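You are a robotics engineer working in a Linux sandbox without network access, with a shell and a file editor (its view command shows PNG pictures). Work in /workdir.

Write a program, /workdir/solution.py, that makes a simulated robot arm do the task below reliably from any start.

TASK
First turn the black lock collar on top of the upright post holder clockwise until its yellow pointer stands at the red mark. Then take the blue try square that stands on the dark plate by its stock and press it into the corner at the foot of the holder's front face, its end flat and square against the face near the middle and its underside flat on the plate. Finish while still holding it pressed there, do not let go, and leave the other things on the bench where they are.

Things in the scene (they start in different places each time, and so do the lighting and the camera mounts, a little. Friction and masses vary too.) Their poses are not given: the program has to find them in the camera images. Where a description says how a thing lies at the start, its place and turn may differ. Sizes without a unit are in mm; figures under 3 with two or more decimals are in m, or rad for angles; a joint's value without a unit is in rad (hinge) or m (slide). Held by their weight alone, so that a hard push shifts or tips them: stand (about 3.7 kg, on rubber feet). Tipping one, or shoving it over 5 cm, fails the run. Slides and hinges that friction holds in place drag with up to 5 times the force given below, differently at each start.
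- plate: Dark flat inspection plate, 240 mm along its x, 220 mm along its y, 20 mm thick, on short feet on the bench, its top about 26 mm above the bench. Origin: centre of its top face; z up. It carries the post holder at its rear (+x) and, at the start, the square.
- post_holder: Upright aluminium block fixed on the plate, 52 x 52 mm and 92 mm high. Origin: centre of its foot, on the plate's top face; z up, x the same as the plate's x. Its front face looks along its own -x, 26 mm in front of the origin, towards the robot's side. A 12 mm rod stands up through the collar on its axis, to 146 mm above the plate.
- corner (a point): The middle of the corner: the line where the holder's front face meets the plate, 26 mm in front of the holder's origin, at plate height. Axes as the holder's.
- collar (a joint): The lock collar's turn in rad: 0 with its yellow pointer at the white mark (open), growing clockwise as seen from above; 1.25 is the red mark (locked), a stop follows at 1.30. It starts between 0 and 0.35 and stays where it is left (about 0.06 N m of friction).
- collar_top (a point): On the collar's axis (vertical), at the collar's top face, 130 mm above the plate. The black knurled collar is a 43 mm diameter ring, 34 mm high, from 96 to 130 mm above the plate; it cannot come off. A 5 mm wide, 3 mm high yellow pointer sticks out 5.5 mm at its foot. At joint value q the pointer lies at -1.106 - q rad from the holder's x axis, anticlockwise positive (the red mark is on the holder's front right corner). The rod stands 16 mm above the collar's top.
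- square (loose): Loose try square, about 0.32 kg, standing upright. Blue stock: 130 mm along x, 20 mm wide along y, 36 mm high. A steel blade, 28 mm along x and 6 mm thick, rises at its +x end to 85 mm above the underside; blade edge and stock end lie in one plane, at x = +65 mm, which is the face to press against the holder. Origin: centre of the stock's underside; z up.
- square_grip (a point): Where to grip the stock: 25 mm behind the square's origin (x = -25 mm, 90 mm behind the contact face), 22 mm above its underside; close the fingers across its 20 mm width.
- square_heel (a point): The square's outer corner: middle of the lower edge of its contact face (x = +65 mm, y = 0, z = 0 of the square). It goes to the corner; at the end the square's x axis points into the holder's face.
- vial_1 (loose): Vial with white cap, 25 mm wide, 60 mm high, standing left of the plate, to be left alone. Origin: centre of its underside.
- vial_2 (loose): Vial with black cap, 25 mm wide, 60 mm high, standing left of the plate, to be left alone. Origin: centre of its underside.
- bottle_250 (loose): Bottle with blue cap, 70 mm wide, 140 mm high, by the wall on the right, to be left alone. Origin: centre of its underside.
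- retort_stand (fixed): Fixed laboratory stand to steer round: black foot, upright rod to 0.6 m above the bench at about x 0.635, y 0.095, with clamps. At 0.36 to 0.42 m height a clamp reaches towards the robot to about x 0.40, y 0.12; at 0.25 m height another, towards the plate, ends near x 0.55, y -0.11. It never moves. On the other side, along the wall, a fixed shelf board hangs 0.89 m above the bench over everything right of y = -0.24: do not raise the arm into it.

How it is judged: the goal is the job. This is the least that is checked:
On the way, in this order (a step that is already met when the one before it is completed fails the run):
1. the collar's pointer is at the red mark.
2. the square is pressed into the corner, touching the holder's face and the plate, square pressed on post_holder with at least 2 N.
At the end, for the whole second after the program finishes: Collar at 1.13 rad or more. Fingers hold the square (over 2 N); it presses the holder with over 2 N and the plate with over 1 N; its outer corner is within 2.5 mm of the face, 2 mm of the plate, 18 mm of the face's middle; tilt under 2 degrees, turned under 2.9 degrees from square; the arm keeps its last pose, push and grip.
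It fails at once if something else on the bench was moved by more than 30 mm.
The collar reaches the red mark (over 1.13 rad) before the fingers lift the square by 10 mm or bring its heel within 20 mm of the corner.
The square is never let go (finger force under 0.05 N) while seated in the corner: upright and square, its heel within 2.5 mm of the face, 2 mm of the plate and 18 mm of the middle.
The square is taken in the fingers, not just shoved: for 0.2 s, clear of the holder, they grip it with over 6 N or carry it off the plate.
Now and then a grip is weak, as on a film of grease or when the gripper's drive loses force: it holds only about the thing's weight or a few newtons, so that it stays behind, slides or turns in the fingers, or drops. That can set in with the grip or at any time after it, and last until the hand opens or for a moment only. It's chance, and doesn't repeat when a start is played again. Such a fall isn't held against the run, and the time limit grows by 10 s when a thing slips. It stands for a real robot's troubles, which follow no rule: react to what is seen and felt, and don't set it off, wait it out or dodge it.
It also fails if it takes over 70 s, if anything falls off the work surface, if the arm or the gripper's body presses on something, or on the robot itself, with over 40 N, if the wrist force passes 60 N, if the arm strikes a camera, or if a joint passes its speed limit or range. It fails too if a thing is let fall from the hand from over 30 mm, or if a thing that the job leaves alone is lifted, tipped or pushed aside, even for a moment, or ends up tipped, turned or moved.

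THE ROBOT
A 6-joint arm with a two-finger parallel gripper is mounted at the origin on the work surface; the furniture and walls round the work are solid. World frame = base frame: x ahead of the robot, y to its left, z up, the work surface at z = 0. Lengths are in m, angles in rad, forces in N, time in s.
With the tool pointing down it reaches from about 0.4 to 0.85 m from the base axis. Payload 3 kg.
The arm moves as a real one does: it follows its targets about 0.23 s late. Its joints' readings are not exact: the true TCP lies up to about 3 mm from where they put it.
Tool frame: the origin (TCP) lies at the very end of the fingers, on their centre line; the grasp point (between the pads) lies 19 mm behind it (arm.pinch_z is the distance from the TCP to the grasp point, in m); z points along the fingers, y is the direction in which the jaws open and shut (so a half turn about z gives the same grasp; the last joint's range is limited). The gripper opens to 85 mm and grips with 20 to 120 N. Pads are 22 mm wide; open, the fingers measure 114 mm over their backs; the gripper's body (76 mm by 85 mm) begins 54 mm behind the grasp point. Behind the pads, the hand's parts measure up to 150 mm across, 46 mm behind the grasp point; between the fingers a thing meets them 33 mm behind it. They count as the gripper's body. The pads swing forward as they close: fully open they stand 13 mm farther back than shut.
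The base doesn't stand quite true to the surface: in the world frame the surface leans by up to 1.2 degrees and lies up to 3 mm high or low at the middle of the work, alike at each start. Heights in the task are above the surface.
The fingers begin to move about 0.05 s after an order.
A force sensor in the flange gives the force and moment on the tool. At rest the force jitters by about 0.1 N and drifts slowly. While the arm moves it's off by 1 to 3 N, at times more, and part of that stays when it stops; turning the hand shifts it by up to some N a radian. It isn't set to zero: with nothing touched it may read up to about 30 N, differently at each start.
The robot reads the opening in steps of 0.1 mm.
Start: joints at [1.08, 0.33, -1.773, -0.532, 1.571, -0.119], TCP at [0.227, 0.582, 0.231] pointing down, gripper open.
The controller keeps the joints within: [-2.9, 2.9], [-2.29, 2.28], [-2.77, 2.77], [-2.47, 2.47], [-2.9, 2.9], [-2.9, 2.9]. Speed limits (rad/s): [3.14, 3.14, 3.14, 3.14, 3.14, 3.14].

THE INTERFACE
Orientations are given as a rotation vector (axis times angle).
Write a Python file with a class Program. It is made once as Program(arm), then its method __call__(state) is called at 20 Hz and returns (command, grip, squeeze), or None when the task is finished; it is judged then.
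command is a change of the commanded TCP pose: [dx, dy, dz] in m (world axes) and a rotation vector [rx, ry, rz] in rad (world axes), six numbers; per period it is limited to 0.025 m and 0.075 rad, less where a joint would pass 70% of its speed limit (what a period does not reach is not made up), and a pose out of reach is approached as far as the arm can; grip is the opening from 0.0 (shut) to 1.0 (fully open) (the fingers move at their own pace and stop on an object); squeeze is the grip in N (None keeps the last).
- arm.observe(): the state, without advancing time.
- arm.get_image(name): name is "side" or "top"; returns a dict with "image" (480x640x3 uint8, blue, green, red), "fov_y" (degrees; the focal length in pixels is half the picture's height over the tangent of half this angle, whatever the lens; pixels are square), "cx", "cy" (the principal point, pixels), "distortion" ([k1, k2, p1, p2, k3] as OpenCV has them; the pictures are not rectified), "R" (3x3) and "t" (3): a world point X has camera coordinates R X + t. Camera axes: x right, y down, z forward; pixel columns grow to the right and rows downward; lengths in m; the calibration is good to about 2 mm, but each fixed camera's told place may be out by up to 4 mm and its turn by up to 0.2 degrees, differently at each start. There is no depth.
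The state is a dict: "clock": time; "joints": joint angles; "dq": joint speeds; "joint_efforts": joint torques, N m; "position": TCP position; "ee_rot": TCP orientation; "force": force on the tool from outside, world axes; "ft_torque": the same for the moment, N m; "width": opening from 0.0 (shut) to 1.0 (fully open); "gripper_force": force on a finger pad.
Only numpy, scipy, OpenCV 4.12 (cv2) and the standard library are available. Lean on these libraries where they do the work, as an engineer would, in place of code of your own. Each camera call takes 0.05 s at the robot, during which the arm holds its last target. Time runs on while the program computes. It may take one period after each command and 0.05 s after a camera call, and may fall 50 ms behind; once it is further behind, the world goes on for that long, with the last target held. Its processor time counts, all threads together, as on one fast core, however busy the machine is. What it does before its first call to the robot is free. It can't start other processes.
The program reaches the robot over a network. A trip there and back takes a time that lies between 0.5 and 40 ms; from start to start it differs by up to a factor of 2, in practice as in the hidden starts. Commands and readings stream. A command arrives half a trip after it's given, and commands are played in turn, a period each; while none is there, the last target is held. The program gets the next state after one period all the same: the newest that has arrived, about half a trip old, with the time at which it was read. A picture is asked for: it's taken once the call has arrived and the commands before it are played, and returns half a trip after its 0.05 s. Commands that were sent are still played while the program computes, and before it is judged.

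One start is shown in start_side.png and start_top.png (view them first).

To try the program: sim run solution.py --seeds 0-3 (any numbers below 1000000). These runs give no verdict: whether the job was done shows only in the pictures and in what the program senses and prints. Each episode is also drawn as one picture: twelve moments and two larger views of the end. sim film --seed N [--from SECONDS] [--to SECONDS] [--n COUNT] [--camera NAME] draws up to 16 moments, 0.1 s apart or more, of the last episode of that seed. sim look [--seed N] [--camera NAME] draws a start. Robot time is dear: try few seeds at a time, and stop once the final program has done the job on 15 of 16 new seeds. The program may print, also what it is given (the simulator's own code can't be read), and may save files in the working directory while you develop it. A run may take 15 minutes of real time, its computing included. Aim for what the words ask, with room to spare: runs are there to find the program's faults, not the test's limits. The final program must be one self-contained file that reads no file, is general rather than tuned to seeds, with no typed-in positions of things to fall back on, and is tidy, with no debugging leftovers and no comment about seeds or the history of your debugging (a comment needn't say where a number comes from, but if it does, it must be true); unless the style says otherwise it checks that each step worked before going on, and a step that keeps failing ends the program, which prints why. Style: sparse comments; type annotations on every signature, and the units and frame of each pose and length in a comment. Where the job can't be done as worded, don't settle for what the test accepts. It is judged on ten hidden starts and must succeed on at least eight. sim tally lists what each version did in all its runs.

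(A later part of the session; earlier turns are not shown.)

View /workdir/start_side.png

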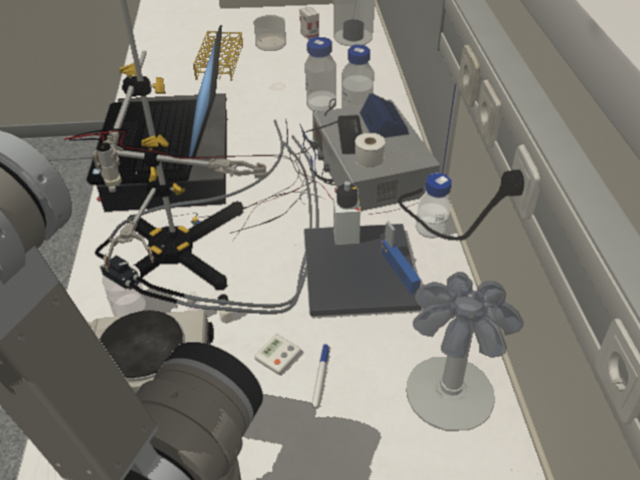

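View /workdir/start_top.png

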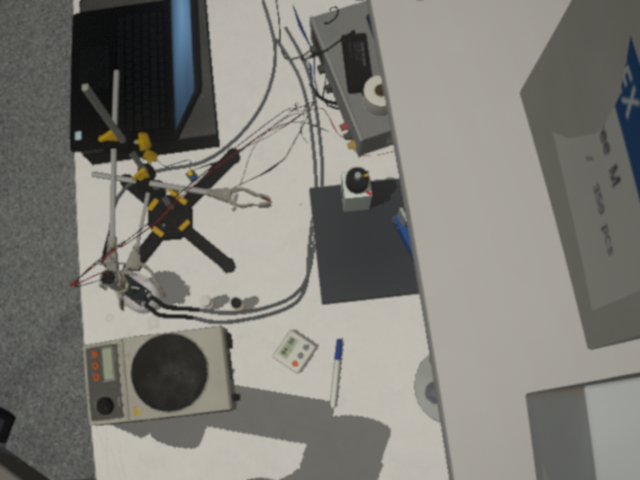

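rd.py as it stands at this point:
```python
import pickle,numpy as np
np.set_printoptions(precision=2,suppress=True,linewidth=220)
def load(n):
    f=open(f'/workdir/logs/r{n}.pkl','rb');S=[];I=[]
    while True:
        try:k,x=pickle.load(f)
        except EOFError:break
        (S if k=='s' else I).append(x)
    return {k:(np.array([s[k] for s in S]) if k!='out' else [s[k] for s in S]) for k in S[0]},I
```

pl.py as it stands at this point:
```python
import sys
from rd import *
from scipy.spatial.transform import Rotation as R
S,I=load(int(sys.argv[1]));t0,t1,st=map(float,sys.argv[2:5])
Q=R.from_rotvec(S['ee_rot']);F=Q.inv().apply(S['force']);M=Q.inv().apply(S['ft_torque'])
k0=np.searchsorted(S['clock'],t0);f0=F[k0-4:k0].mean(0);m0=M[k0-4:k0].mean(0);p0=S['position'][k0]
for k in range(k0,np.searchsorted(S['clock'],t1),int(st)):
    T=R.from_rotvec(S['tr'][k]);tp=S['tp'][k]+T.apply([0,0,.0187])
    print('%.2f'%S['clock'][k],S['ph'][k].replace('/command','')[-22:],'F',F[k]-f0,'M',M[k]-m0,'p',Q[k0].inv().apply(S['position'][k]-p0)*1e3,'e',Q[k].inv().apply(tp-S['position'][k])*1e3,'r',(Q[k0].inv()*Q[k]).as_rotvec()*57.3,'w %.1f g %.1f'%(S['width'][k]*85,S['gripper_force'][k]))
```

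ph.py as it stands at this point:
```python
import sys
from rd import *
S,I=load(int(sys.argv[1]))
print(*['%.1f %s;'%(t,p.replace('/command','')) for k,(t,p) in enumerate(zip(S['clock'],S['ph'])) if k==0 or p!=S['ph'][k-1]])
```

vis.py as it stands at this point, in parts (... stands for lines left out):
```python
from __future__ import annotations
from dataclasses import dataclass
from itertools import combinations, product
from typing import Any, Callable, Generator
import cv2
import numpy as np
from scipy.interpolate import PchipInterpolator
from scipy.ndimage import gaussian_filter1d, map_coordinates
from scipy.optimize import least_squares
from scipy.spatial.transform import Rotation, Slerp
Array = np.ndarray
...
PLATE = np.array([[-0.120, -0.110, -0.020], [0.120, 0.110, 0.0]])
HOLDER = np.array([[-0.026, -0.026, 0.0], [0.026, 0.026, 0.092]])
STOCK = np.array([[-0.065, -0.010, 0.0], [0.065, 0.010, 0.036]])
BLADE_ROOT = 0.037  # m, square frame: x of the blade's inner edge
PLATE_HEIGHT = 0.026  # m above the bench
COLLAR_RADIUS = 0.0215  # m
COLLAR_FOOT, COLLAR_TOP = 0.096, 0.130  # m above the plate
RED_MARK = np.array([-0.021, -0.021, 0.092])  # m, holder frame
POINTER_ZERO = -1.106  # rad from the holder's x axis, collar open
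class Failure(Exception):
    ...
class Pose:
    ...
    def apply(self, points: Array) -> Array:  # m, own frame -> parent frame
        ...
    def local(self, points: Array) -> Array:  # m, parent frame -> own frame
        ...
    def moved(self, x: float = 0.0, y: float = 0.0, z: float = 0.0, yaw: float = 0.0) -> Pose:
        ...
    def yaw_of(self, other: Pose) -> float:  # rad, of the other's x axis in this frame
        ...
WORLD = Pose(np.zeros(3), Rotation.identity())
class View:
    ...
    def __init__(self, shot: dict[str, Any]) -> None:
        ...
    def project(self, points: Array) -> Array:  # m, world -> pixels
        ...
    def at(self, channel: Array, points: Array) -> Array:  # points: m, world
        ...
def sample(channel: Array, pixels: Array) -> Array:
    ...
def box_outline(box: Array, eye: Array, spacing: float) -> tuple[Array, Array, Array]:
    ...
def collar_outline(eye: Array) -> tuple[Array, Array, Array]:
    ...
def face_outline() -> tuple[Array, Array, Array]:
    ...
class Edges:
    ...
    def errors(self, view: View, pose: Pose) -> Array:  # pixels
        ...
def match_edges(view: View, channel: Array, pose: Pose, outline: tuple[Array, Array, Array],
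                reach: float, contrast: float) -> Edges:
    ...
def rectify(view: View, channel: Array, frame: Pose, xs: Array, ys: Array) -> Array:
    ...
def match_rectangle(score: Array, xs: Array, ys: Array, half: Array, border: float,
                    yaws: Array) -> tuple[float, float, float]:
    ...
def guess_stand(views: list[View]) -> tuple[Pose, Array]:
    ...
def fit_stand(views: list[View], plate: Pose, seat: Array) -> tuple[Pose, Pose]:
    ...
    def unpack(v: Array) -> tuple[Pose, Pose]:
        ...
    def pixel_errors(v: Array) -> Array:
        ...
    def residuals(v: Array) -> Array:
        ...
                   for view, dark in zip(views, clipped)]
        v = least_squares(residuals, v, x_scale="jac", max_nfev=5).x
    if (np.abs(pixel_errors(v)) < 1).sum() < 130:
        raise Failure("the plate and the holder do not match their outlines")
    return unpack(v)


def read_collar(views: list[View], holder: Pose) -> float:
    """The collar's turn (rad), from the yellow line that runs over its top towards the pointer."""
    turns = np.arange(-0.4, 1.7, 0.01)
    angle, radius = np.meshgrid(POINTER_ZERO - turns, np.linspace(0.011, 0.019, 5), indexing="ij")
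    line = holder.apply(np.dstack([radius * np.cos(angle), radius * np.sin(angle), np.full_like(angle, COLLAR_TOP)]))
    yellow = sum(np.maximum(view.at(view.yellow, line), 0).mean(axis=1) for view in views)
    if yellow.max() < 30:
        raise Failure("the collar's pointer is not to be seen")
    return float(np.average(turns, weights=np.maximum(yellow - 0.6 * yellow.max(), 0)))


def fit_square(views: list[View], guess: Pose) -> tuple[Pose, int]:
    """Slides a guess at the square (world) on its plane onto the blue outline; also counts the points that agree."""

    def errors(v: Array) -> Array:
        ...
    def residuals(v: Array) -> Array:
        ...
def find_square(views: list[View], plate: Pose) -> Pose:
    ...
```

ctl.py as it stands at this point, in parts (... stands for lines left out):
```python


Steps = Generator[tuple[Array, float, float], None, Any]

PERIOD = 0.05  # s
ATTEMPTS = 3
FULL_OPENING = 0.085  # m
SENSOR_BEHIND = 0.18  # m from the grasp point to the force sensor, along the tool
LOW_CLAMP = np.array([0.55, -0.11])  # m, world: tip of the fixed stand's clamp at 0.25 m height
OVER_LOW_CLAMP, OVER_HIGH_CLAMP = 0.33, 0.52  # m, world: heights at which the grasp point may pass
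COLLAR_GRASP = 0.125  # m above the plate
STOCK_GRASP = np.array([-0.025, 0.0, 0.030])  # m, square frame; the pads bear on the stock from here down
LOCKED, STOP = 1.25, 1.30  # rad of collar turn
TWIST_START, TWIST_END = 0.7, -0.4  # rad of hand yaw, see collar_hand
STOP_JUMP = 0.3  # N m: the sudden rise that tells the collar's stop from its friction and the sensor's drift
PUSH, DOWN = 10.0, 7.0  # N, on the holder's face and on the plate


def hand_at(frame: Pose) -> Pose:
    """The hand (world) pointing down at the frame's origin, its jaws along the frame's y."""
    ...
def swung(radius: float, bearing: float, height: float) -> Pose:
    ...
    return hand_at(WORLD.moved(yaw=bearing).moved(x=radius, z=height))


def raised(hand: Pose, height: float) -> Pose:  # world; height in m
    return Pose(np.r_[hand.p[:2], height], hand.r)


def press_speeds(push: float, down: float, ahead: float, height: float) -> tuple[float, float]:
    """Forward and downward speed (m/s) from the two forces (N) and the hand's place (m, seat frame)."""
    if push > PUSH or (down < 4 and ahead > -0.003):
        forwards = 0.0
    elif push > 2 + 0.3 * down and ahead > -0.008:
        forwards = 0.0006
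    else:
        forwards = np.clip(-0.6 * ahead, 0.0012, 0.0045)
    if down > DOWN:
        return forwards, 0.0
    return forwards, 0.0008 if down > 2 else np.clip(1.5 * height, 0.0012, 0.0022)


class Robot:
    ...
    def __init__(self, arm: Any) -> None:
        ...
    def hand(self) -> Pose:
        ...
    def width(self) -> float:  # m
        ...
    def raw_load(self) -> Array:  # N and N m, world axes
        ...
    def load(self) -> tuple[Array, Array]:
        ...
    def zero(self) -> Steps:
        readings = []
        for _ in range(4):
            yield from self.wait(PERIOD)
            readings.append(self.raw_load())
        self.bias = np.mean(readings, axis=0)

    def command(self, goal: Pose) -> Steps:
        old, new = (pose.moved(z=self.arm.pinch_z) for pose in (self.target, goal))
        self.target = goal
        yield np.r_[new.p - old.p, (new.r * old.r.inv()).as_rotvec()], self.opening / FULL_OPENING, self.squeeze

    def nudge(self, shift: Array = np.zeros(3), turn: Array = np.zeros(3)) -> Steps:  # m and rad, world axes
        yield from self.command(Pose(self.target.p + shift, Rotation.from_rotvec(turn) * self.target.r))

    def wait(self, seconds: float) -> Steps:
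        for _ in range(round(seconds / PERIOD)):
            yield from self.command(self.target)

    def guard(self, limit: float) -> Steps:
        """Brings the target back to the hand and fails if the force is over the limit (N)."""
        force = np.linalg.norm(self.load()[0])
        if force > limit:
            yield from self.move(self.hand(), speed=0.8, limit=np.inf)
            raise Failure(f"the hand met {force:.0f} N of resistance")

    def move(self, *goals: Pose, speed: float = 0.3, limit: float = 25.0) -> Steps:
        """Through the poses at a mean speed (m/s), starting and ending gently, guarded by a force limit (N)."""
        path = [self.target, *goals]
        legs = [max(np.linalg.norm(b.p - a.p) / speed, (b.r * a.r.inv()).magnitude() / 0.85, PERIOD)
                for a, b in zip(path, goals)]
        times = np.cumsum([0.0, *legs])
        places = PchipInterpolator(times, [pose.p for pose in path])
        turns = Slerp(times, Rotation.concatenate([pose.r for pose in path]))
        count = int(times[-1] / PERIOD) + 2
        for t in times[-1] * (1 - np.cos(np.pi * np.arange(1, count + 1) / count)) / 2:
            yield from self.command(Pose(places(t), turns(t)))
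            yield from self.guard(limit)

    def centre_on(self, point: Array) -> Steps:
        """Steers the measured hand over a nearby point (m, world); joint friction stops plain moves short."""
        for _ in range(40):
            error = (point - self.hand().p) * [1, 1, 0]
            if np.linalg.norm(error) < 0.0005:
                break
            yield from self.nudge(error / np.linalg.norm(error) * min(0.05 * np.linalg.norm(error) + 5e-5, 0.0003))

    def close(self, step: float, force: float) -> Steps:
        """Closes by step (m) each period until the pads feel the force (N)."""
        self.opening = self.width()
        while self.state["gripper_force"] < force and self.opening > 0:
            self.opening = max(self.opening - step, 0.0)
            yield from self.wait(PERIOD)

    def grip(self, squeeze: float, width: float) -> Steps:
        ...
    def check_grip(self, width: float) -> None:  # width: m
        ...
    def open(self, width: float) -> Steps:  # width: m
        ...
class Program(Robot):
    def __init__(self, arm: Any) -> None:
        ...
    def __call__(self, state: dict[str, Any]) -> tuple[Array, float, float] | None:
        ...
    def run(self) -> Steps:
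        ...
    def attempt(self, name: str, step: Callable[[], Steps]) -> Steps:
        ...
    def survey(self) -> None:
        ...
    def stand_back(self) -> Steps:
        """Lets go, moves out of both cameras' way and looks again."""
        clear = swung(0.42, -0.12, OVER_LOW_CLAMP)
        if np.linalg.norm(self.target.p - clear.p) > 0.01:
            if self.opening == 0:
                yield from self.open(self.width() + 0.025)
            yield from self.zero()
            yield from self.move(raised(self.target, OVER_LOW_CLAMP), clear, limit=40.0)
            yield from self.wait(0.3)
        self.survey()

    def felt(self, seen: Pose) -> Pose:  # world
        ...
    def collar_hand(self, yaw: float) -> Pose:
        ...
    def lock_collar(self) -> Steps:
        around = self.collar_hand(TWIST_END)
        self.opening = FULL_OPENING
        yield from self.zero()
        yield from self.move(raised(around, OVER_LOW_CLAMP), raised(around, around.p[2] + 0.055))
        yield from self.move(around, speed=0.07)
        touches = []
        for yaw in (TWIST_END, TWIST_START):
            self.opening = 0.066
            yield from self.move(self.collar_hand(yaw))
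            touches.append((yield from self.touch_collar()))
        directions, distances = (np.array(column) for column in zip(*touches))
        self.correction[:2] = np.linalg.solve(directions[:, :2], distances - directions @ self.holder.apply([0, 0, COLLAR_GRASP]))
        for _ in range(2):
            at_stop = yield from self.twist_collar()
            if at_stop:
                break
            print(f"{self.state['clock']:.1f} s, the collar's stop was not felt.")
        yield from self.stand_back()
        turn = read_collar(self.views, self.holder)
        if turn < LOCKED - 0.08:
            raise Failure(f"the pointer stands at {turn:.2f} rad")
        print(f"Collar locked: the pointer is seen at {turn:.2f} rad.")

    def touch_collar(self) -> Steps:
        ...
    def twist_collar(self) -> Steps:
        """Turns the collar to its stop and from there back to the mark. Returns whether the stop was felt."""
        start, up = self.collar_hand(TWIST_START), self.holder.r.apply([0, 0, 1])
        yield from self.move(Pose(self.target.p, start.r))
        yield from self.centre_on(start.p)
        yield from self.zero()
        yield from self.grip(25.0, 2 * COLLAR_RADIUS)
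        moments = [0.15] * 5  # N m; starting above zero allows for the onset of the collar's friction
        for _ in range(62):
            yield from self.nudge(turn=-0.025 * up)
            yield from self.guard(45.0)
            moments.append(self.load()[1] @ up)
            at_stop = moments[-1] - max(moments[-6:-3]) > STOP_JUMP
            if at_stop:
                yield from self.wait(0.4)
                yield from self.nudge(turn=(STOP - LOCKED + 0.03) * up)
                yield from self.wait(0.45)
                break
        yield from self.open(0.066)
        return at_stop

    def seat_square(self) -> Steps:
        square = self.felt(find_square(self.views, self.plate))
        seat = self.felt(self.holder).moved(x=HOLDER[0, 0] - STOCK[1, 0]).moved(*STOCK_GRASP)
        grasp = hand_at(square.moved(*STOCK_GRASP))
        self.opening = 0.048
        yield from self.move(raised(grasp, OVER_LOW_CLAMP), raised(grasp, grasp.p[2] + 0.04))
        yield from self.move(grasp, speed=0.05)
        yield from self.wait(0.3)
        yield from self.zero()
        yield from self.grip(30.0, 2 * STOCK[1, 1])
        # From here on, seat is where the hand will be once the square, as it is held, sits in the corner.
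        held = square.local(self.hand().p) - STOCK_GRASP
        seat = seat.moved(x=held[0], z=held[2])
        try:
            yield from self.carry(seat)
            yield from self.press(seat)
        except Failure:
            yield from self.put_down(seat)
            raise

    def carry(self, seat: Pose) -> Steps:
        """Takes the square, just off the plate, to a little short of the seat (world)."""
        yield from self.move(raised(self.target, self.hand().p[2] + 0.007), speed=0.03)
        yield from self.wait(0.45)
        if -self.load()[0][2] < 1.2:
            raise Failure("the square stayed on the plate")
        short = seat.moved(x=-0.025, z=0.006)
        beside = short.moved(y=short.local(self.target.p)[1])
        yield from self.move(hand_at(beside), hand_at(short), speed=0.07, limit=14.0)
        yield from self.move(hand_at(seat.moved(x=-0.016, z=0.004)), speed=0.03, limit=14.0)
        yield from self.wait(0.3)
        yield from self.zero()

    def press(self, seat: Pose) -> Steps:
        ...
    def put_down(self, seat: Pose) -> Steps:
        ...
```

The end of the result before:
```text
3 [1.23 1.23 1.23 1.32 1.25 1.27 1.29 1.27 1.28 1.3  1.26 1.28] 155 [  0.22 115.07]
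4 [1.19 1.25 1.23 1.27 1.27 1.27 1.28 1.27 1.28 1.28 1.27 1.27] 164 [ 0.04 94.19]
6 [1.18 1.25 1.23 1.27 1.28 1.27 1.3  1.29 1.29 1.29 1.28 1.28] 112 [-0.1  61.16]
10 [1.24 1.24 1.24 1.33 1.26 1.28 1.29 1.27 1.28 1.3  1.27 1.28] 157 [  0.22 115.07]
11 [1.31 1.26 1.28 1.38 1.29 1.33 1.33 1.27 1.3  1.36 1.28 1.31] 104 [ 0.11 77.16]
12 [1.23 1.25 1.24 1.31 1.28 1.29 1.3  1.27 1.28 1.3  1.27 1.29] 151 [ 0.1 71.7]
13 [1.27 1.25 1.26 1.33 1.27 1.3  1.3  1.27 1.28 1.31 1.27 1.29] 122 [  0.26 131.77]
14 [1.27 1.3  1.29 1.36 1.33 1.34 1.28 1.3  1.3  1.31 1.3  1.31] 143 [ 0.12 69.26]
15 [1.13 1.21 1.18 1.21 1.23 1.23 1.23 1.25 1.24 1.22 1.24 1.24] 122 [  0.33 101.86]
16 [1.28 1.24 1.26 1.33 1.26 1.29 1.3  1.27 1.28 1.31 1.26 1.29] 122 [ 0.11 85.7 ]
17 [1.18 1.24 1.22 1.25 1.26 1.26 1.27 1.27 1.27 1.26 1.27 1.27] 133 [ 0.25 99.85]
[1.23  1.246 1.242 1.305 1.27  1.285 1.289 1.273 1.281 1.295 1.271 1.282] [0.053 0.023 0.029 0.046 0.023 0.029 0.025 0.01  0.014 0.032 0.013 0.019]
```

```bash
cd /workdir; python3 - <<'E'
s=open('vis.py').read()
a=s.index("def read_collar");b=s.index("    if yellow.max() < 30")
s=s[:a]+'''def read_collar(views: list[View], holder: Pose) -> float:
    """The collar's turn (rad), from its pointer and the yellow line that leads to it over the collar's top."""
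    turns = np.arange(-0.4, 1.7, 0.01)
    angle = POINTER_ZERO - turns[:, None]
    radius = np.r_[np.linspace(0.012, 0.020, 3), np.linspace(0.023, 0.026, 6)]  # m
    height = np.where(radius < COLLAR_RADIUS, COLLAR_TOP + 0.001, COLLAR_FOOT + 0.003)  # m, holder frame
    marks = np.dstack(np.broadcast_arrays(radius * np.cos(angle), radius * np.sin(angle), height))
    yellow = sum(np.maximum(view.at(view.yellow, holder.apply(marks)), 0).mean(axis=1) for view in views)
'''+s[b:]
open('vis.py','w').write(s)
s=open('ctl.py').read()
s=s.replace("COLLAR_GRASP =","WALL_LANE = -0.36  # m, world y: while high, the hand keeps left of this, off the wall's trunking and sockets\nCOLLAR_GRASP =",1)
s=s.replace('''def press_speeds''','''def in_lane(hand: Pose, height: float) -> Pose:  # world; height in m
    return Pose(np.array([hand.p[0], max(hand.p[1], WALL_LANE), height]), hand.r)


def way_up(hand: Pose) -> list[Pose]:
    """Poses (world) from just over a grasp up to where the hand may travel."""
    return [raised(hand, hand.p[2] + 0.04), in_lane(hand, hand.p[2] + 0.065), in_lane(hand, OVER_LOW_CLAMP)]


def press_speeds''')
s=s.replace("self.move(raised(self.target, OVER_LOW_CLAMP), clear, limit=40.0)","self.move(*way_up(self.target), clear, limit=40.0)")
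s=s.replace("self.move(raised(grasp, OVER_LOW_CLAMP), raised(grasp, grasp.p[2] + 0.04))","self.move(*reversed(way_up(grasp)))")
s=s.replace("LOCKED - 0.08","LOCKED - 0.07").replace("(STOP - LOCKED + 0.03) * up)","(STOP - LOCKED + WIND_UP) * up)")
s=s.replace("TWIST_START, TWIST_END =","WIND_UP = 0.045  # rad that the hand turns back from the stop before the collar follows\nTWIST_START, TWIST_END =")
open('ctl.py','w').write(s)
E
python3 - <<'E'
from rd import *
from vis import *
S,I=load(1);V=[View(d) for _,_,d in I[2:4]];V0=[View(d) for _,_,d in I[0:2]]
p0,h0=fit_stand(V0,*guess_stand(V0));pl,h=fit_stand(V,p0,p0.local(h0.p)[:2]);print('at stop',read_collar(V,h))
E
cat vis.py ctl.py log_tail.py > dev.py; sim run dev.py --seeds 111-111; python3 - <<'E'
from rd import *
S,I=load(18)
np.set_printoptions(precision=3)
for k in range(len(S['ph'])):
    if S['ph'][k]=='attempt/seat_square/move/command' and k%3==0: print(S['clock'][k],S['position'][k],S['joint_efforts'][k].round(0))
E
python3 pl.py 17 26 37 4 | cut -c1-150
```

```text
at stop 1.3192942583863514
seed 111: ran (41.21 s, 1.08 s of it while the program computed)
  peaks (forces smoothed over 0.04 s; joint_speed as a share of its limit): {'wrist_N': 26.14, 'joint_speed': 0.48}
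  printed:
    log 18
    Collar locked: the pointer is seen at 1.30 rad.
    Square seated: 18 N forwards, 10 N down, -1.9 mm ahead of and -0.2 mm above where expected.
    hold 39.8917 [-18.4   1.   10.5] pitch 0.32 in -1.10 1.21 corr [-1.929  1.036  0.   ] rot [-0.07  -0.038 -1.124]
seed 111 drawn, picture: /workdir/pics/film_75_111.png
1 run
22.9417 [ 0.417 -0.049  0.312] [ 15. -36.   9.   2.  -2.  -1.]
23.0917 [ 0.417 -0.049  0.312] [-18. -25.  12.   1.  -2.  -2.]
23.2417 [ 0.416 -0.06   0.311] [-21.  22.  33.  -5.  -1.  -2.]
23.3917 [ 0.414 -0.09   0.308] [-22.  22.  44. -14.  -1.  -2.]
23.5417 [ 0.417 -0.141  0.309] [-22.  23.  45. -14.  -0.  -2.]
23.6917 [ 0.42  -0.203  0.309] [-20.  20.  45. -13.   1.  -2.]
23.8417 [ 0.421 -0.266  0.31 ] [-18.  13.  44. -13.   2.  -2.]
23.9917 [ 0.421 -0.317  0.31 ] [-15.   2.  42. -12.   2.  -2.]
24.1417 [ 0.421 -0.343  0.304] [-15.   6.   9. -19.   2.  -1.]
24.2917 [ 0.425 -0.355  0.269] [-16.  16.   1. -19.   2.  -1.]
24.4417 [ 0.426 -0.359  0.205] [-16.   9.   4. -18.   2.  -1.]
24.5917 [ 0.426 -0.359  0.149] [-17.  -3.   7. -14.   2.  -1.]
24.7417 [ 0.423 -0.368  0.115] [-19.  -5.  41. -13.   1.  -1.]
24.8917 [ 0.422 -0.389  0.097] [-16.  -9.  34. -13.   1.  -1.]
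25.0417 [ 0.422 -0.407  0.091] [-15. -11.  32. -13.   1.  -1.]
25.1917 [ 0.423 -0.416  0.087] [-16.  -9.  32. -14.   2.  -1.]
25.3417 [ 0.423 -0.419  0.082] [-16.  -9.  32. -14.   2.  -1.]
25.4917 [ 0.423 -0.42   0.073] [-16.  -9.  28. -14.   2.  -1.]
25.6417 [ 0.423 -0.421  0.064] [-16. -11.  21. -14.   2.  -1.]
26.03 seat_square/carry/move F [-0.16  0.12 -0.09] M [-0.    0.    0.01] p [0. 0. 0.] e [ 1.03  2.36 -4.07] r [0. 0. 0.] w 19.4 g 29.9
26.23 seat_square/carry/wait F [0.53 0.39 6.4 ] M [-0.2   0.1   0.02] p [-0.05 -0.04 -0.82] e [ 1.11  2.37 -6.18] r [ 0.01 -0.02  0.  ] w 19.4 g 29.4
26.43 seat_square/carry/wait F [1.41 0.71 6.5 ] M [-0.18  0.08  0.02] p [ 0.14  0.02 -5.4 ] e [ 0.92  2.31 -1.6 ] r [ 0.01 -0.02 -0.  ] w 19.4 g 29.4
26.63 seat_square/carry/wait F [1.21 0.39 7.03] M [-0.17  0.07  0.03] p [ 0.32  0.14 -7.18] e [0.74 2.19 0.18] r [-0.01  0.02 -0.  ] w 19.4 g 29.4
26.83 seat_square/carry/move F [1.03 0.69 7.2 ] M [-0.18  0.08  0.01] p [ 0.32  0.14 -7.52] e [5.94 1.72 0.93] r [-0.01  0.01 -0.  ] w 19.4 g 29.4
27.03 seat_square/carry/move F [0.54 0.27 7.49] M [-0.11  0.    0.01] p [ 0.39  0.19 -6.91] e [14.34  0.44  0.91] r [ 0.11 -0.14 -1.05] w 19.4 g 29.4
27.23 seat_square/carry/move F [0.34 1.17 6.51] M [-0.19  0.08  0.03] p [ 9.07  1.42 -9.49] e [ 7.26 -5.55  3.57] r [-0.15  0.18 -4.95] w 19.4 g 29.4
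27.43 seat_square/carry/move F [-0.18  1.72  7.8 ] M [-0.19  0.06  0.03] p [13.33 -3.74 -7.65] e [  3.12 -15.29   1.78] r [-0.05  0.06 -6.87] w 19.4 g
27.63 seat_square/carry/move F [3.04 1.42 0.96] M [-0.15  0.4   0.05] p [ 15.33 -14.55  -6.4 ] e [ -0.64 -27.9    0.57] r [ 0.04 -0.03 -7.58] w 20.4 g
27.83 seat_square/carry/move F [1.73 2.68 3.52] M [-0.31  0.21  0.06] p [ 11.17 -35.49  -3.88] e [ -0.54 -31.62  -1.9 ] r [ 0.2  -0.24 -7.55] w 20.4 g
28.03 seat_square/carry/move F [0.52 1.13 7.2 ] M [-0.18  0.07  0.02] p [  7.18 -59.32  -4.96] e [ -0.78 -25.44  -0.94] r [ 0.15 -0.16 -7.53] w 19.3 g
28.23 seat_square/carry/move F [1.62 1.56 7.48] M [-0.08  0.12  0.01] p [  3.81 -79.24  -6.  ] e [ 0.02 -9.75  0.09] r [ 0.07 -0.04 -7.53] w 19.3 g 32
28.43 seat_square/carry/move F [1.14 1.04 6.76] M [-0.16  0.07  0.02] p [  2.24 -88.82  -6.33] e [ 6.2  -0.07  1.72] r [ 0.05 -0.   -7.51] w 19.3 g 32
28.63 seat_square/carry/wait F [-0.33  0.63  8.43] M [-0.06 -0.04  0.03] p [  3.6  -92.37  -6.42] e [7.16 3.26 2.43] r [ 0.03  0.02 -7.48] w 19.3 g 32
28.83 seat_square/carry/wait F [0.95 0.58 7.11] M [-0.15  0.1   0.02] p [  9.59 -92.05  -7.41] e [1.25 2.15 3.44] r [-0.17  0.36 -7.48] w 19.3 g 32.2
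29.03 square/carry/zero/wait F [1.   1.74 6.12] M [-0.17  0.07  0.02] p [ 10.21 -92.4   -5.49] e [0.6  2.42 1.5 ] r [-0.04  0.14 -7.48] w 19.3 g 32.2
29.23 eat_square/press/nudge F [0.41 1.05 6.41] M [-0.19  0.06  0.02] p [ 10.31 -92.47  -4.85] e [1.17 2.48 1.2 ] r [ 0.01  0.06 -7.48] w 19.3 g 32.2
29.43 eat_square/press/nudge F [1.08 0.93 5.91] M [-0.19  0.07  0.01] p [ 10.72 -92.55  -4.45] e [1.66 2.5  1.23] r [ 0.03  0.03 -7.48] w 19.3 g 32.2
29.63 eat_square/press/nudge F [-0.13  0.53 -0.76] M [-0.09 -0.19 -0.  ] p [ 11.8  -92.48  -4.35] e [1.49 2.29 1.26] r [-0.    0.08 -7.48] w 19.3 g 33
29.83 eat_square/press/nudge F [-2.02  0.58 -7.19] M [-0.03 -0.47  0.  ] p [ 12.85 -92.48  -4.3 ] e [1.35 2.15 1.21] r [-0.02  0.11 -7.47] w 19.3 g 33
30.03 eat_square/press/nudge F [-1.54  0.59 -7.91] M [-0.08 -0.45  0.01] p [ 13.79 -92.56  -4.3 ] e [1.31 2.1  1.21] r [-0.03  0.12 -7.47] w 19.3 g 33
30.23 eat_square/press/nudge F [-1.94  1.29 -7.48] M [-0.11 -0.47  0.02] p [ 14.69 -92.68  -4.29] e [1.3  2.09 1.21] r [-0.03  0.12 -7.47] w 19.3 g 33
30.43 eat_square/press/nudge F [-1.22  1.72 -6.55] M [-0.1  -0.46 -0.01] p [ 15.57 -92.8   -4.29] e [1.31 2.09 1.2 ] r [-0.03  0.12 -7.47] w 19.3 g 33
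30.63 eat_square/press/nudge F [-2.12  1.16 -6.62] M [-0.08 -0.51  0.02] p [ 16.47 -92.91  -4.29] e [1.3  2.08 1.21] r [-0.03  0.12 -7.47] w 19.3 g 33
30.83 eat_square/press/nudge F [-2.37  1.1  -7.43] M [-0.09 -0.48 -0.01] p [ 17.37 -93.04  -4.3 ] e [1.3  2.09 1.21] r [-0.03  0.12 -7.47] w 19.3 g 33
31.03 eat_square/press/nudge F [-2.22  0.85 -7.49] M [-0.07 -0.48  0.01] p [ 18.26 -93.17  -4.29] e [1.3 2.1 1.2] r [-0.02  0.12 -7.47] w 19.3 g 33.9
31.23 eat_square/press/nudge F [-1.88  1.48 -7.01] M [-0.12 -0.47  0.  ] p [ 19.14 -93.29  -4.29] e [1.3  2.1  1.21] r [-0.02  0.12 -7.47] w 19.3 g 33
31.43 eat_square/press/nudge F [-2.03  1.15 -6.7 ] M [-0.1  -0.48  0.01] p [ 20.04 -93.42  -4.29] e [1.25 2.11 1.21] r [-0.02  0.12 -7.47] w 19.3 g 33
31.63 eat_square/press/nudge F [-1.94  1.12 -6.66] M [-0.08 -0.46  0.01] p [ 20.9  -93.53  -4.29] e [1.13 2.1  1.21] r [-0.02  0.12 -7.47] w 19.3 g 33
31.83 eat_square/press/nudge F [-2.03  1.65 -6.68] M [-0.09 -0.47  0.01] p [ 21.69 -93.65  -4.29] e [0.99 2.11 1.21] r [-0.02  0.12 -7.47] w 19.3 g 33
32.03 eat_square/press/nudge F [-1.63  1.28 -6.99] M [-0.08 -0.47 -0.04] p [ 22.37 -93.74  -4.29] e [0.86 2.11 1.21] r [-0.02  0.12 -7.47] w 19.3 g 33
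32.23 eat_square/press/nudge F [-1.8   1.08 -6.23] M [-0.09 -0.49  0.03] p [ 22.96 -93.82  -4.29] e [0.74 2.11 1.21] r [-0.02  0.12 -7.47] w 19.3 g 33
32.43 eat_square/press/nudge F [-2.51  1.36 -6.18] M [-0.1  -0.48 -0.01] p [ 23.48 -93.9   -4.29] e [0.64 2.12 1.21] r [-0.02  0.12 -7.47] w 19.3 g 33
32.63 eat_square/press/nudge F [-2.43  1.74 -6.65] M [-0.09 -0.5  -0.01] p [ 23.93 -93.95  -4.29] e [0.55 2.11 1.21] r [-0.02  0.12 -7.47] w 19.3 g 33
32.83 eat_square/press/nudge F [-2.44  1.47 -6.77] M [-0.09 -0.49  0.02] p [ 24.31 -94.01  -4.28] e [0.48 2.11 1.21] r [-0.02  0.12 -7.47] w 19.3 g 33
33.03 eat_square/press/nudge F [-2.17  1.08 -6.77] M [-0.07 -0.48  0.02] p [ 24.65 -94.05  -4.29] e [0.41 2.11 1.21] r [-0.02  0.12 -7.47] w 19.3 g 33
33.23 eat_square/press/nudge F [-1.94  1.12 -7.03] M [-0.08 -0.46  0.  ] p [ 24.93 -94.09  -4.28] e [0.37 2.11 1.2 ] r [-0.02  0.12 -7.47] w 19.3 g 33
33.43 eat_square/press/nudge F [-1.99  1.32 -6.75] M [-0.1  -0.47  0.  ] p [ 25.18 -94.12  -4.28] e [0.35 2.11 1.21] r [-0.02  0.12 -7.47] w 19.3 g 33
33.63 eat_square/press/nudge F [-2.4   0.91 -6.47] M [-0.08 -0.49 -0.01] p [ 25.42 -94.16  -4.29] e [0.34 2.11 1.21] r [-0.02  0.12 -7.47] w 19.3 g 33
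33.83 eat_square/press/nudge F [-2.07  1.03 -6.55] M [-0.07 -0.49 -0.01] p [ 25.66 -94.19  -4.28] e [0.35 2.12 1.21] r [-0.02  0.12 -7.47] w 19.3 g 33
34.03 eat_square/press/nudge F [-2.19  0.94 -6.36] M [-0.09 -0.46  0.  ] p [ 25.9  -94.22  -4.28] e [0.35 2.11 1.21] r [-0.02  0.12 -7.47] w 19.3 g 33
34.23 eat_square/press/nudge F [-1.82  0.85 -6.74] M [-0.11 -0.48 -0.  ] p [ 26.13 -94.26  -4.28] e [0.35 2.12 1.2 ] r [-0.02  0.12 -7.47] w 19.3 g 33
34.43 eat_square/press/nudge F [-2.11  0.78 -6.71] M [-0.08 -0.47 -0.01] p [ 26.37 -94.29  -4.28] e [0.35 2.12 1.21] r [-0.02  0.12 -7.47] w 19.3 g 33
34.63 eat_square/press/nudge F [-1.78  0.87 -6.19] M [-0.09 -0.47  0.01] p [ 26.62 -94.33  -4.28] e [0.34 2.12 1.2 ] r [-0.02  0.12 -7.47] w 19.3 g 33
34.83 eat_square/press/nudge F [-1.66  0.84 -6.25] M [-0.09 -0.47  0.01] p [ 26.85 -94.36  -4.28] e [0.35 2.12 1.21] r [-0.02  0.12 -7.47] w 19.3 g 33
35.03 eat_square/press/nudge F [-1.83  1.2  -5.92] M [-0.09 -0.47  0.01] p [ 27.09 -94.39  -4.29] e [0.35 2.12 1.21] r [-0.02  0.12 -7.47] w 19.3 g 33
35.23 eat_square/press/nudge F [-1.93  1.27 -6.34] M [-0.1  -0.48  0.  ] p [ 27.32 -94.42  -4.28] e [0.35 2.12 1.21] r [-0.02  0.12 -7.47] w 19.3 g 33
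35.43 eat_square/press/nudge F [-2.56  1.14 -6.84] M [-0.09 -0.54 -0.  ] p [ 27.57 -94.46  -4.29] e [0.34 2.12 1.21] r [-0.02  0.12 -7.47] w 19.3 g 33
35.63 eat_square/press/nudge F [ -6.9    0.82 -11.15] M [ 0.07 -1.4  -0.03] p [ 27.63 -94.46  -4.25] e [0.49 2.11 1.17] r [-0.02  0.11 -7.46] w 19.3 g
35.83 eat_square/press/nudge F [ -9.79  -0.86 -14.94] M [ 0.38 -2.03 -0.03] p [ 27.68 -94.41  -4.23] e [0.45 2.06 1.15] r [-0.01  0.1  -7.45] w 19.3 g
36.03 eat_square/press/nudge F [-11.39  -1.28 -16.14] M [ 0.5  -2.23 -0.07] p [ 27.68 -94.41  -4.21] e [0.44 2.05 1.14] r [-0.01  0.09 -7.45] w 19.3 g
36.23 eat_square/press/nudge F [-11.53  -1.41 -16.44] M [ 0.53 -2.28 -0.04] p [ 27.69 -94.41  -4.21] e [0.44 2.06 1.14] r [-0.01  0.09 -7.45] w 19.3 g
36.43  F [-11.87  -1.73 -16.39] M [ 0.55 -2.3  -0.06] p [ 27.69 -94.4   -4.22] e [0.44 2.05 1.14] r [-0.01  0.09 -7.45] w 19.3 g 34.8
36.63  F [-11.15  -1.44 -16.53] M [ 0.51 -2.25 -0.06] p [ 27.69 -94.4   -4.21] e [0.44 2.05 1.13] r [-0.01  0.09 -7.45] w 19.3 g 34.8
36.83  F [-11.58  -1.39 -16.6 ] M [ 0.51 -2.27 -0.07] p [ 27.69 -94.4   -4.22] e [0.43 2.05 1.14] r [-0.01  0.09 -7.45] w 19.3 g 34.8
```

```bash
cd /workdir; python3 - <<'E'
from rd import *
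from scipy.spatial.transform import Rotation as R
for n in (13,15,16,18):
    S,I=load(n);O=np.array([o[0] if o else np.zeros(6) for o in S['out']])
    print(n,np.linalg.norm(O[:,:3],axis=1).max(),np.linalg.norm(O[:,3:],axis=1).max(),abs(S['dq']).max(0))
    for k in range(1,len(O)):
        if 'zero' in S['ph'][k-1] and 'zero' not in S['ph'][k]:
            T=R.from_rotvec(S['tr'][k-1]);print('   ',S['ph'][k-1][-40:],(S['tp'][k-1]+T.apply([0,0,.0187])-S['position'][k])*1e3,np.degrees((T*R.from_rotvec(S['ee_rot'][k]).inv()).as_rotvec()))
E
python3 ph.py 18 | sed 's/attempt\///g; s/lock_collar\///g' | cut -c300-900;  python3 pl.py 18 17 19 2| cut -c1-170; python3 pl.py 18 35 40 4 | cut -c1-170
```

```text
13 0.026287908394419128 0.0799999999999998 [1.12 1.23 0.81 1.86 0.05 1.22]
    attempt/lock_collar/zero/wait/command [ 1.69 -3.01 -2.93] [ 0.13 -0.03 -0.38]
    ck_collar/touch_collar/zero/wait/command [ 0.78 -2.76 -0.64] [ 0.07 -0.03  0.04]
    ck_collar/touch_collar/zero/wait/command [ 0.62 -3.88 -0.37] [0.02 0.01 0.09]
    ck_collar/twist_collar/zero/wait/command [ 0.42 -3.11 -0.98] [ 0.14  0.16 -0.  ]
    lock_collar/stand_back/zero/wait/command [ 1.06 -2.48 -0.39] [ 0.   -0.04  0.38]
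    attempt/seat_square/zero/wait/command [ 0.71 -3.29 -0.68] [0.02 0.04 0.24]
    empt/seat_square/carry/zero/wait/command [ 0.66 -3.17 -1.09] [0.08 0.12 0.28]
15 0.025363684631641226 0.07999999999999999 [1.11 0.74 0.66 1.23 0.04 1.22]
    attempt/lock_collar/zero/wait/command [ 0.94 -1.42 -3.09] [ 0.12 -0.04 -0.44]
    ck_collar/touch_collar/zero/wait/command [ 0.05 -0.77 -0.65] [ 0.07 -0.03 -0.01]
    ck_collar/touch_collar/zero/wait/command [ 0.28 -0.48 -0.51] [0.05 0.05 0.17]
    ck_collar/twist_collar/zero/wait/command [-0.09 -0.95 -0.72] [ 0.09  0.11 -0.01]
    lock_collar/stand_back/zero/wait/command [ 0.66  0.48 -0.7 ] [ 0.09 -0.01  0.4 ]
    attempt/seat_square/zero/wait/command [ 0.15 -0.88 -0.6 ] [-0.    0.06  0.26]
    empt/seat_square/carry/zero/wait/command [-0.06 -0.81 -1.18] [0.05 0.17 0.28]
16 0.025202585820491875 0.07999999999999988 [1.12 1.05 0.77 1.56 0.07 1.25]
    attempt/lock_collar/zero/wait/command [ 2.22 -1.85 -2.09] [ 0.06 -0.16 -0.48]
    ck_collar/touch_collar/zero/wait/command [-0.02 -0.51 -0.65] [ 0.08 -0.01 -0.01]
    ck_collar/touch_collar/zero/wait/command [ 0.11 -0.73 -0.33] [0.03 0.03 0.12]
    ck_collar/twist_collar/zero/wait/command [ 0.02 -0.66 -0.05] [ 0.03  0.03 -0.  ]
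    ck_collar/twist_collar/zero/wait/command [ 0.27 -0.69 -0.36] [ 0.   -0.02  1.06]
    lock_collar/stand_back/zero/wait/command [ 0.43 -0.45 -0.35] [ 0.06 -0.05  0.36]
    attempt/seat_square/zero/wait/command [ 0.   -0.5  -0.71] [0.04 0.05 0.28]
    empt/seat_square/carry/zero/wait/command [-0.06 -0.57 -1.01] [0.04 0.13 0.28]
    attempt/stand_back/zero/wait/command [ 0.15 -0.59 -0.51] [0.03 0.04 0.28]
    attempt/seat_square/zero/wait/command [-0.01 -0.49 -0.7 ] [0.03 0.06 0.3 ]
    empt/seat_square/carry/zero/wait/command [-0.06 -0.66 -0.98] [0.03 0.14 0.28]
18 0.028457247587960588 0.09499999999999999 [1.11 0.87 0.7  1.5  0.05 1.37]
    attempt/lock_collar/zero/wait/command [ 0.83 -1.32 -2.92] [ 0.12 -0.05 -0.43]
    ck_collar/touch_collar/zero/wait/command [ 0.07 -0.79 -0.66] [ 0.07 -0.04 -0.01]
    ck_collar/touch_collar/zero/wait/command [ 0.09 -1.13 -0.4 ] [0.03 0.01 0.11]
    ck_collar/twist_collar/zero/wait/command [ 0.86 -1.66  0.46] [-0.04 -0.07  0.01]
    lock_collar/stand_back/zero/wait/command [ 0.04  0.61 -1.43] [0.21 0.11 1.23]
    attempt/seat_square/zero/wait/command [-0.48 -0.07 -9.58] [0.06 0.12 1.14]
    empt/seat_square/carry/zero/wait/command [-0.06 -0.78 -9.39] [0.06 0.16 1.14]
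_collar/centre_on/nudge; 13.8 twist_collar/zero/wait; 14.0 twist_collar/grip/close/wait; 14.3 twist_collar/grip/wait; 14.7 twist_collar/nudge; 17.4 twist_collar/wait; 17.8 twist_collar/nudge; 17.9 twist_collar/wait; 18.3 twist_collar/open/wait; 18.6 stand_back/zero/wait; 18.8 stand_back/move; 21.9 stand_back/wait; 22.1 seat_square/move; 25.8 seat_square/wait; 26.1 seat_square/zero/wait; 26.3 seat_square/grip/close/wait; 27.3 seat_square/grip/wait; 27.6 seat_square/carry/move; 28.2 seat_square/carry/wait; 28.6 seat_square/carry/move; 31.2 seat_square/carry/wait; 31.5 seat_square/carry/zero/wait;
17.00 lar/twist_collar/nudge F [ 0.74  1.57 -0.96] M [-0.31  0.18 -0.01] p [0. 0. 0.] e [ 1.34 -0.81  0.05] r [0. 0. 0.] w 41.9 g 26.2
17.10 lar/twist_collar/nudge F [ 0.66  1.77 -1.6 ] M [-0.53  0.34  0.  ] p [-0. -0. -0.] e [ 1.3  -0.88  0.05] r [ 0.   -0.    2.86] w 41.9 g 26.2
17.20 lar/twist_collar/nudge F [ 1.62  2.42 -1.43] M [-0.68  0.5   0.01] p [-0.    0.01  0.  ] e [ 1.25 -0.95  0.05] r [-0.   -0.    5.73] w 41.9 g 26.2
17.30 lar/twist_collar/nudge F [ 2.83  2.97 -0.34] M [-0.75  0.69  0.01] p [ 0.  0. -0.] e [ 1.2  -1.01  0.05] r [-0.   -0.    8.59] w 41.9 g 26.3
17.40 llar/twist_collar/wait F [ 6.4   3.01 -0.75] M [-0.77  1.36 -0.41] p [0.28 0.09 0.  ] e [ 0.86 -1.09  0.04] r [-0.01  0.06 11.36] w 41.9 g 26.3
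17.50 llar/twist_collar/wait F [10.61  3.39 -0.57] M [-1.03  2.17 -0.56] p [1.2  0.32 0.  ] e [-0.14 -1.12  0.05] r [-0.03  0.19 14.25] w 41.9 g 26.4
17.60 llar/twist_collar/wait F [11.8   1.93 -0.98] M [-0.64  2.59 -0.77] p [ 1.83  0.46 -0.  ] e [-0.82 -1.08  0.04] r [-0.04  0.26 16.34] w 41.9 g 26.3
17.70 llar/twist_collar/wait F [13.15  0.17  0.71] M [-0.22  2.82 -0.81] p [ 2.11  0.51 -0.02] e [-1.13 -1.03  0.07] r [-0.04  0.29 17.42] w 41.9 g 26.1
17.80 lar/twist_collar/nudge F [14.79  1.07 -0.33] M [-0.41  3.13 -0.65] p [ 2.28  0.56 -0.01] e [-1.32 -1.02  0.05] r [-0.04  0.31 17.92] w 41.9 g 26.2
17.90 llar/twist_collar/wait F [14.8   0.74 -0.05] M [-0.48  3.1  -0.86] p [ 2.29  0.57 -0.  ] e [-1.33 -1.02  0.04] r [-0.05  0.32 18.07] w 41.9 g 26.2
18.00 llar/twist_collar/wait F [13.65 -0.65  0.4 ] M [-0.15  2.9   0.  ] p [ 2.29  0.55 -0.02] e [-1.31 -1.03  0.06] r [-0.05  0.32 17.07] w 41.9 g 26.1
18.10 llar/twist_collar/wait F [13.74 -2.84  0.51] M [0.21 2.77 0.44] p [ 2.3   0.54 -0.03] e [-1.29 -1.04  0.07] r [-0.05  0.32 15.85] w 41.9 g 26.0
18.20 llar/twist_collar/wait F [13.12 -3.31  1.68] M [0.43 2.74 0.42] p [ 2.3   0.53 -0.04] e [-1.27 -1.04  0.08] r [-0.05  0.32 15.14] w 41.9 g 26.0
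18.30 twist_collar/open/wait F [12.78 -3.57  1.46] M [0.57 2.75 0.43] p [ 2.3   0.54 -0.03] e [-1.27 -1.06  0.07] r [-0.05  0.31 14.81] w 41.9 g 26.0
18.40 twist_collar/open/wait F [  0.82 -17.6    9.52] M [3.36 0.51 0.25] p [ 1.97  0.41 -0.08] e [-0.92 -1.02  0.13] r [-0.03  0.29 14.62] w 45.4 g 0.0
18.50 twist_collar/open/wait F [  0.77 -18.5   10.14] M [3.36 0.49 0.26] p [ 1.89  0.33 -0.12] e [-0.82 -0.97  0.16] r [-0.03  0.29 14.55] w 59.8 g 0.0
18.60 r/stand_back/zero/wait F [  0.77 -18.41   9.49] M [3.35 0.49 0.26] p [ 2.1  -0.42 -0.91] e [-0.84 -0.18  0.96] r [ 0.07  0.3  14.53] w 65.9 g 0.0
18.70 r/stand_back/zero/wait F [  0.76 -18.31   9.82] M [3.35 0.5  0.27] p [ 1.89 -0.81 -1.23] e [-0.54  0.14  1.27] r [ 0.12  0.23 14.52] w 66.0 g 0.0
18.80 collar/stand_back/move F [  0.99 -18.1    9.78] M [3.37 0.49 0.26] p [ 1.91 -0.98 -1.39] e [-0.52  0.31  0.84] r [ 0.14  0.23 14.52] w 66.0 g 0.0
18.90 collar/stand_back/move F [  0.36 -18.07   9.87] M [3.36 0.49 0.27] p [ 1.81 -0.65 -1.03] e [-0.55 -0.02 -4.25] r [ 0.04  0.21 14.52] w 66.0 g 0.0
35.04 eat_square/press/nudge F [-0.03 -0.37  0.61] M [-0.01 -0.02  0.  ] p [0. 0. 0.] e [1.14 1.04 9.03] r [0. 0. 0.] w 19.0 g 29.3
35.24 eat_square/press/nudge F [-0.05 -0.25  0.26] M [-0.   -0.01 -0.01] p [ 0.35 -0.1   0.59] e [1.2  1.14 8.88] r [ 0.02 -0.03  0.  ] w 19.0 g 29.3
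35.44 eat_square/press/nudge F [-0.04 -0.34 -0.17] M [-0.01 -0.02 -0.  ] p [ 0.65 -0.23  1.21] e [1.28 1.26 8.69] r [ 0.05 -0.06  0.  ] w 19.0 g 29.3
35.64 eat_square/press/nudge F [-0.38 -0.53 -0.41] M [-0.01 -0.02 -0.01] p [ 1.22 -0.06  1.38] e [0.71 1.09 8.97] r [ 0.01 -0.01  0.  ] w 19.0 g 29.3
35.84 eat_square/press/nudge F [-1.53 -0.65 -0.21] M [ 0.01 -0.16 -0.02] p [1.5  0.08 1.62] e [0.43 0.94 9.17] r [-0.03  0.03 -0.  ] w 19.0 g 29.3
36.04 eat_square/press/nudge F [-2.94 -0.02 -0.74] M [ 0.01 -0.42 -0.02] p [1.59 0.16 1.95] e [0.33 0.86 9.28] r [-0.05  0.05  0.  ] w 19.0 g 29.4
36.24 eat_square/press/nudge F [-3.89 -0.26 -1.47] M [ 0.   -0.67 -0.03] p [1.61 0.21 2.35] e [0.31 0.81 9.32] r [-0.05  0.05  0.  ] w 19.0 g 29.4
36.44 eat_square/press/nudge F [-4.66 -0.3  -1.45] M [ 0.01 -0.84 -0.04] p [1.62 0.25 2.76] e [0.3  0.77 9.35] r [-0.06  0.05  0.01] w 19.0 g 29.5
36.64 eat_square/press/nudge F [-4.7  -0.71 -1.6 ] M [-0.   -0.87 -0.05] p [1.63 0.28 3.18] e [0.29 0.73 9.37] r [-0.06  0.06  0.01] w 19.0 g 29.5
36.84 eat_square/press/nudge F [-4.93 -0.86 -1.95] M [-0.02 -0.87 -0.04] p [1.62 0.32 3.61] e [0.29 0.7  9.38] r [-0.06  0.06  0.01] w 19.0 g 29.5
37.04 eat_square/press/nudge F [-5.15 -0.93 -2.17] M [-0.01 -0.86 -0.03] p [1.63 0.36 4.03] e [0.29 0.65 9.4 ] r [-0.07  0.06  0.01] w 19.0 g 29.5
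37.24 eat_square/press/nudge F [-5.23 -0.58 -2.27] M [-0.01 -0.84 -0.04] p [1.64 0.39 4.45] e [0.28 0.62 9.28] r [-0.07  0.06  0.01] w 19.0 g 29.5
37.44 eat_square/press/nudge F [-5.05 -0.58 -1.88] M [-0.02 -0.85 -0.02] p [1.63 0.41 4.81] e [0.29 0.6  9.21] r [-0.07  0.07  0.02] w 19.0 g 29.5
37.64 eat_square/press/nudge F [-4.8  -0.97 -1.56] M [-0.02 -0.84 -0.03] p [1.64 0.42 5.09] e [0.28 0.59 9.16] r [-0.07  0.07  0.02] w 19.0 g 29.5
37.84 eat_square/press/nudge F [-5.02 -0.95 -1.71] M [-0.01 -0.84 -0.04] p [1.64 0.43 5.35] e [0.28 0.58 9.15] r [-0.07  0.07  0.02] w 19.0 g 29.5
38.04 eat_square/press/nudge F [-7.92  0.55 -2.32] M [-0.27 -1.42  0.04] p [1.66 0.11 5.75] e [0.26 0.91 8.95] r [-0.05  0.03 -0.01] w 19.0 g 29.5
38.24 eat_square/press/nudge F [-13.66  -0.01  -6.6 ] M [-0.07 -2.43 -0.02] p [1.73 0.2  5.82] e [0.23 0.81 9.  ] r [-0.07  0.05 -0.02] w 19.0 g 30.0
38.44 eat_square/press/nudge F [-17.07  -0.77  -9.67] M [ 0.12 -3.04 -0.03] p [1.76 0.26 5.84] e [0.18 0.75 8.97] r [-0.09  0.06 -0.02] w 19.0 g 30.5
38.64 eat_square/press/nudge F [-18.25  -1.21 -10.68] M [ 0.17 -3.2  -0.05] p [1.77 0.27 5.86] e [0.18 0.74 8.96] r [-0.09  0.06 -0.02] w 19.0 g 30.6
38.84  F [-18.27  -1.11 -10.64] M [ 0.17 -3.25 -0.06] p [1.78 0.28 5.86] e [0.17 0.73 8.96] r [-0.09  0.06 -0.02] w 19.0 g 30.6
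39.04  F [-18.38  -1.29 -10.68] M [ 0.18 -3.24 -0.04] p [1.78 0.28 5.86] e [0.17 0.73 8.96] r [-0.09  0.06 -0.02] w 19.0 g 30.6
39.24  F [-18.41  -1.16 -10.17] M [ 0.18 -3.24 -0.04] p [1.78 0.29 5.85] e [0.17 0.72 8.96] r [-0.09  0.06 -0.02] w 19.0 g 30.6
39.44  F [-18.34  -1.08 -10.59] M [ 0.17 -3.24 -0.04] p [1.78 0.28 5.86] e [0.17 0.73 8.96] r [-0.09  0.06 -0.02] w 19.0 g 30.6
39.64  F [-18.38  -0.98 -10.8 ] M [ 0.18 -3.26 -0.05] p [1.78 0.28 5.86] e [0.17 0.73 8.96] r [-0.09  0.06 -0.02] w 19.0 g 30.6
39.84  F [-18.67  -1.14 -10.7 ] M [ 0.2  -3.24 -0.04] p [1.79 0.28 5.85] e [0.16 0.73 8.97] r [-0.09  0.06 -0.02] w 19.0 g 30.6
```

```bash
cd /workdir; python3 - <<'E'
s=open('ctl.py').read()
a=s.index("    def command(");b=s.index("    def nudge(")
s=s[:a]+'''    def command(self, goal: Pose) -> Steps:
        """Sends the target to the goal, in as few periods as the controller takes without cutting them short."""
        old, new = (pose.moved(z=self.arm.pinch_z) for pose in (self.target, goal))
        shift, turn = new.p - old.p, (new.r * old.r.inv()).as_rotvec()
        periods = 1 + int(max(np.linalg.norm(shift) / MAX_SHIFT, np.linalg.norm(turn) / MAX_TURN))
        self.target = goal
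        for _ in range(periods):
            yield np.r_[shift, turn] / periods, self.opening / FULL_OPENING, self.squeeze

'''+s[b:]
s=s.replace("yield from self.move(self.hand(), speed=0.8, limit=np.inf)","yield from self.command(self.hand())")
a=s.index("    def move(");b=s.index("    def centre_on(")
s=s[:a]+'''    def move(self, *goals: Pose, speed: float = 0.3, limit: float = 25.0) -> Steps:
        """Through the poses at a speed (m/s), starting and ending gently, guarded by a force limit (N)."""
        path = [self.target, *goals]
        points, rotations = np.array([pose.p for pose in path]), Rotation.concatenate([pose.r for pose in path])
        knots = travel_times(points, rotations, speed)
        places, turns = PchipInterpolator(knots, points), Slerp(knots, rotations)
        fine = np.linspace(0, knots[-1], 200)
        times = travel_times(places(fine), turns(fine), speed)
        progress = np.cumsum(np.convolve(np.ones(1 + int(times[-1] / PERIOD)), np.hanning(8)[1:-1]))
        for u in np.interp(progress / progress[-1] * times[-1], times, fine):
            yield from self.command(Pose(places(u), turns(u)))
            yield from self.guard(limit)

    def descend(self, goal: Pose, speed: float) -> Steps:  # speed: m/s
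        """Comes to rest, makes up for any commands that the controller cut short, and moves on to the goal."""
        yield from self.wait(0.3)
        yield from self.zero()
        hand = self.hand()
        if np.linalg.norm(hand.p - self.target.p) > 0.003 or (hand.r * self.target.r.inv()).magnitude() > 0.012:
            self.target = hand
        yield from self.move(goal, speed=speed, limit=12.0)

'''+s[b:]
s=s.replace('''def press_speeds''','''def travel_times(points: Array, rotations: Rotation, speed: float) -> Array:
    """Time (s) from the first to each of a row of poses (m, world) at a speed (m/s)."""
    shifts = np.linalg.norm(np.diff(points, axis=0), axis=1)
    turns = (rotations[1:] * rotations[:-1].inv()).magnitude()
    return np.cumsum(np.r_[0.0, np.maximum(shifts / speed, turns / TURN_RATE) + 1e-6])


def press_speeds''')
s=s.replace("ATTEMPTS =","MAX_SHIFT, MAX_TURN = 0.018, 0.07  # m and rad in a period\nTURN_RATE = 1.2  # rad/s\nATTEMPTS =",1)
s=s.replace('''        yield from self.zero()
        yield from self.move(raised(around, OVER_LOW_CLAMP), raised(around, around.p[2] + 0.055))
        yield from self.move(around, speed=0.07)''','''        yield from self.move(raised(around, OVER_LOW_CLAMP), raised(around, around.p[2] + 0.055), limit=35.0)
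        yield from self.descend(around, 0.09)''')
s=s.replace("yield from self.move(grasp, speed=0.05)","yield from self.descend(grasp, 0.06)")
s=s.replace("hand.p[2] + 0.04)","hand.p[2] + 0.045)")
s=s.replace("speed=0.07, limit=14.0","speed=0.08, limit=14.0")
s=s.replace("        yield from self.move(Pose(self.target.p, start.r))\n","        yield from self.move(Pose(self.target.p, start.r))\n")
open('ctl.py','w').write(s)
E
cat vis.py ctl.py > solution.py; cat solution.py log_tail.py > dev.py; sim run dev.py --seeds 111-111
cat > sync.py <<'E'
import sys
from rd import *
from scipy.spatial.transform import Rotation as R
for n in sys.argv[1:]:
    S,I=load(n);O=np.array([o[0] if o else np.zeros(6) for o in S['out']])
    print(n,np.linalg.norm(O[:,:3],axis=1).max(),np.linalg.norm(O[:,3:],axis=1).max(),abs(S['dq']).max(0))
    for k in range(1,len(O)):
        if 'zero' in S['ph'][k-1] and 'zero' not in S['ph'][k]:
            T=R.from_rotvec(S['tr'][k-1]);print('   %.1f'%S['clock'][k],S['ph'][k-1][-40:],(S['tp'][k-1]+T.apply([0,0,.0187])-S['position'][k])*1e3,np.degrees((T*R.from_rotvec(S['ee_rot'][k]).inv()).as_rotvec()))
E
python3 sync.py 19
```

```text
seed 111: ran (39.06 s, 0.83 s of it while the program computed)
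  peaks (forces smoothed over 0.04 s; joint_speed as a share of its limit): {'wrist_N': 21.28, 'joint_speed': 0.38}
  printed:
    log 19
    Collar locked: the pointer is seen at 1.28 rad.
    Square seated: 12 N forwards, 20 N down, -1.5 mm ahead of and -0.2 mm above where expected.
    hold 37.7417 [-11.9   4.8  19.6] pitch 1.43 in -0.71 2.25 corr [-2.046  1.193  0.   ] rot [-0.093 -0.096 -0.027]
seed 111 drawn, picture: /workdir/pics/film_76_111.png
1 run
19 0.014873749286492377 0.05942665975241989 [0.69 0.73 0.54 1.03 0.05 1.15]
   6.1 pt/lock_collar/descend/zero/wait/command [-0.26 -0.37 -1.91] [ 0.11 -0.01 -0.06]
   7.8 ck_collar/touch_collar/zero/wait/command [-0.05 -0.23 -0.6 ] [ 0.06 -0.03 -0.01]
   10.7 ck_collar/touch_collar/zero/wait/command [-0.   -0.6  -0.33] [0.01 0.01 0.18]
   13.8 ck_collar/twist_collar/zero/wait/command [ 0.61 -0.2   0.14] [-0.01 -0.02 -0.07]
   18.5 lock_collar/stand_back/zero/wait/command [-0.38 -0.15 -1.24] [0.13 0.07 0.03]
   24.6 pt/seat_square/descend/zero/wait/command [ 0.2  -1.68 -0.61] [-0.05 -0.05 -0.07]
   26.1 attempt/seat_square/zero/wait/command [-0.09 -0.17 -0.74] [-0.01  0.07 -0.01]
   31.6 empt/seat_square/carry/zero/wait/command [-0.17 -0.3  -0.86] [ 0.02  0.13 -0.01]
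```

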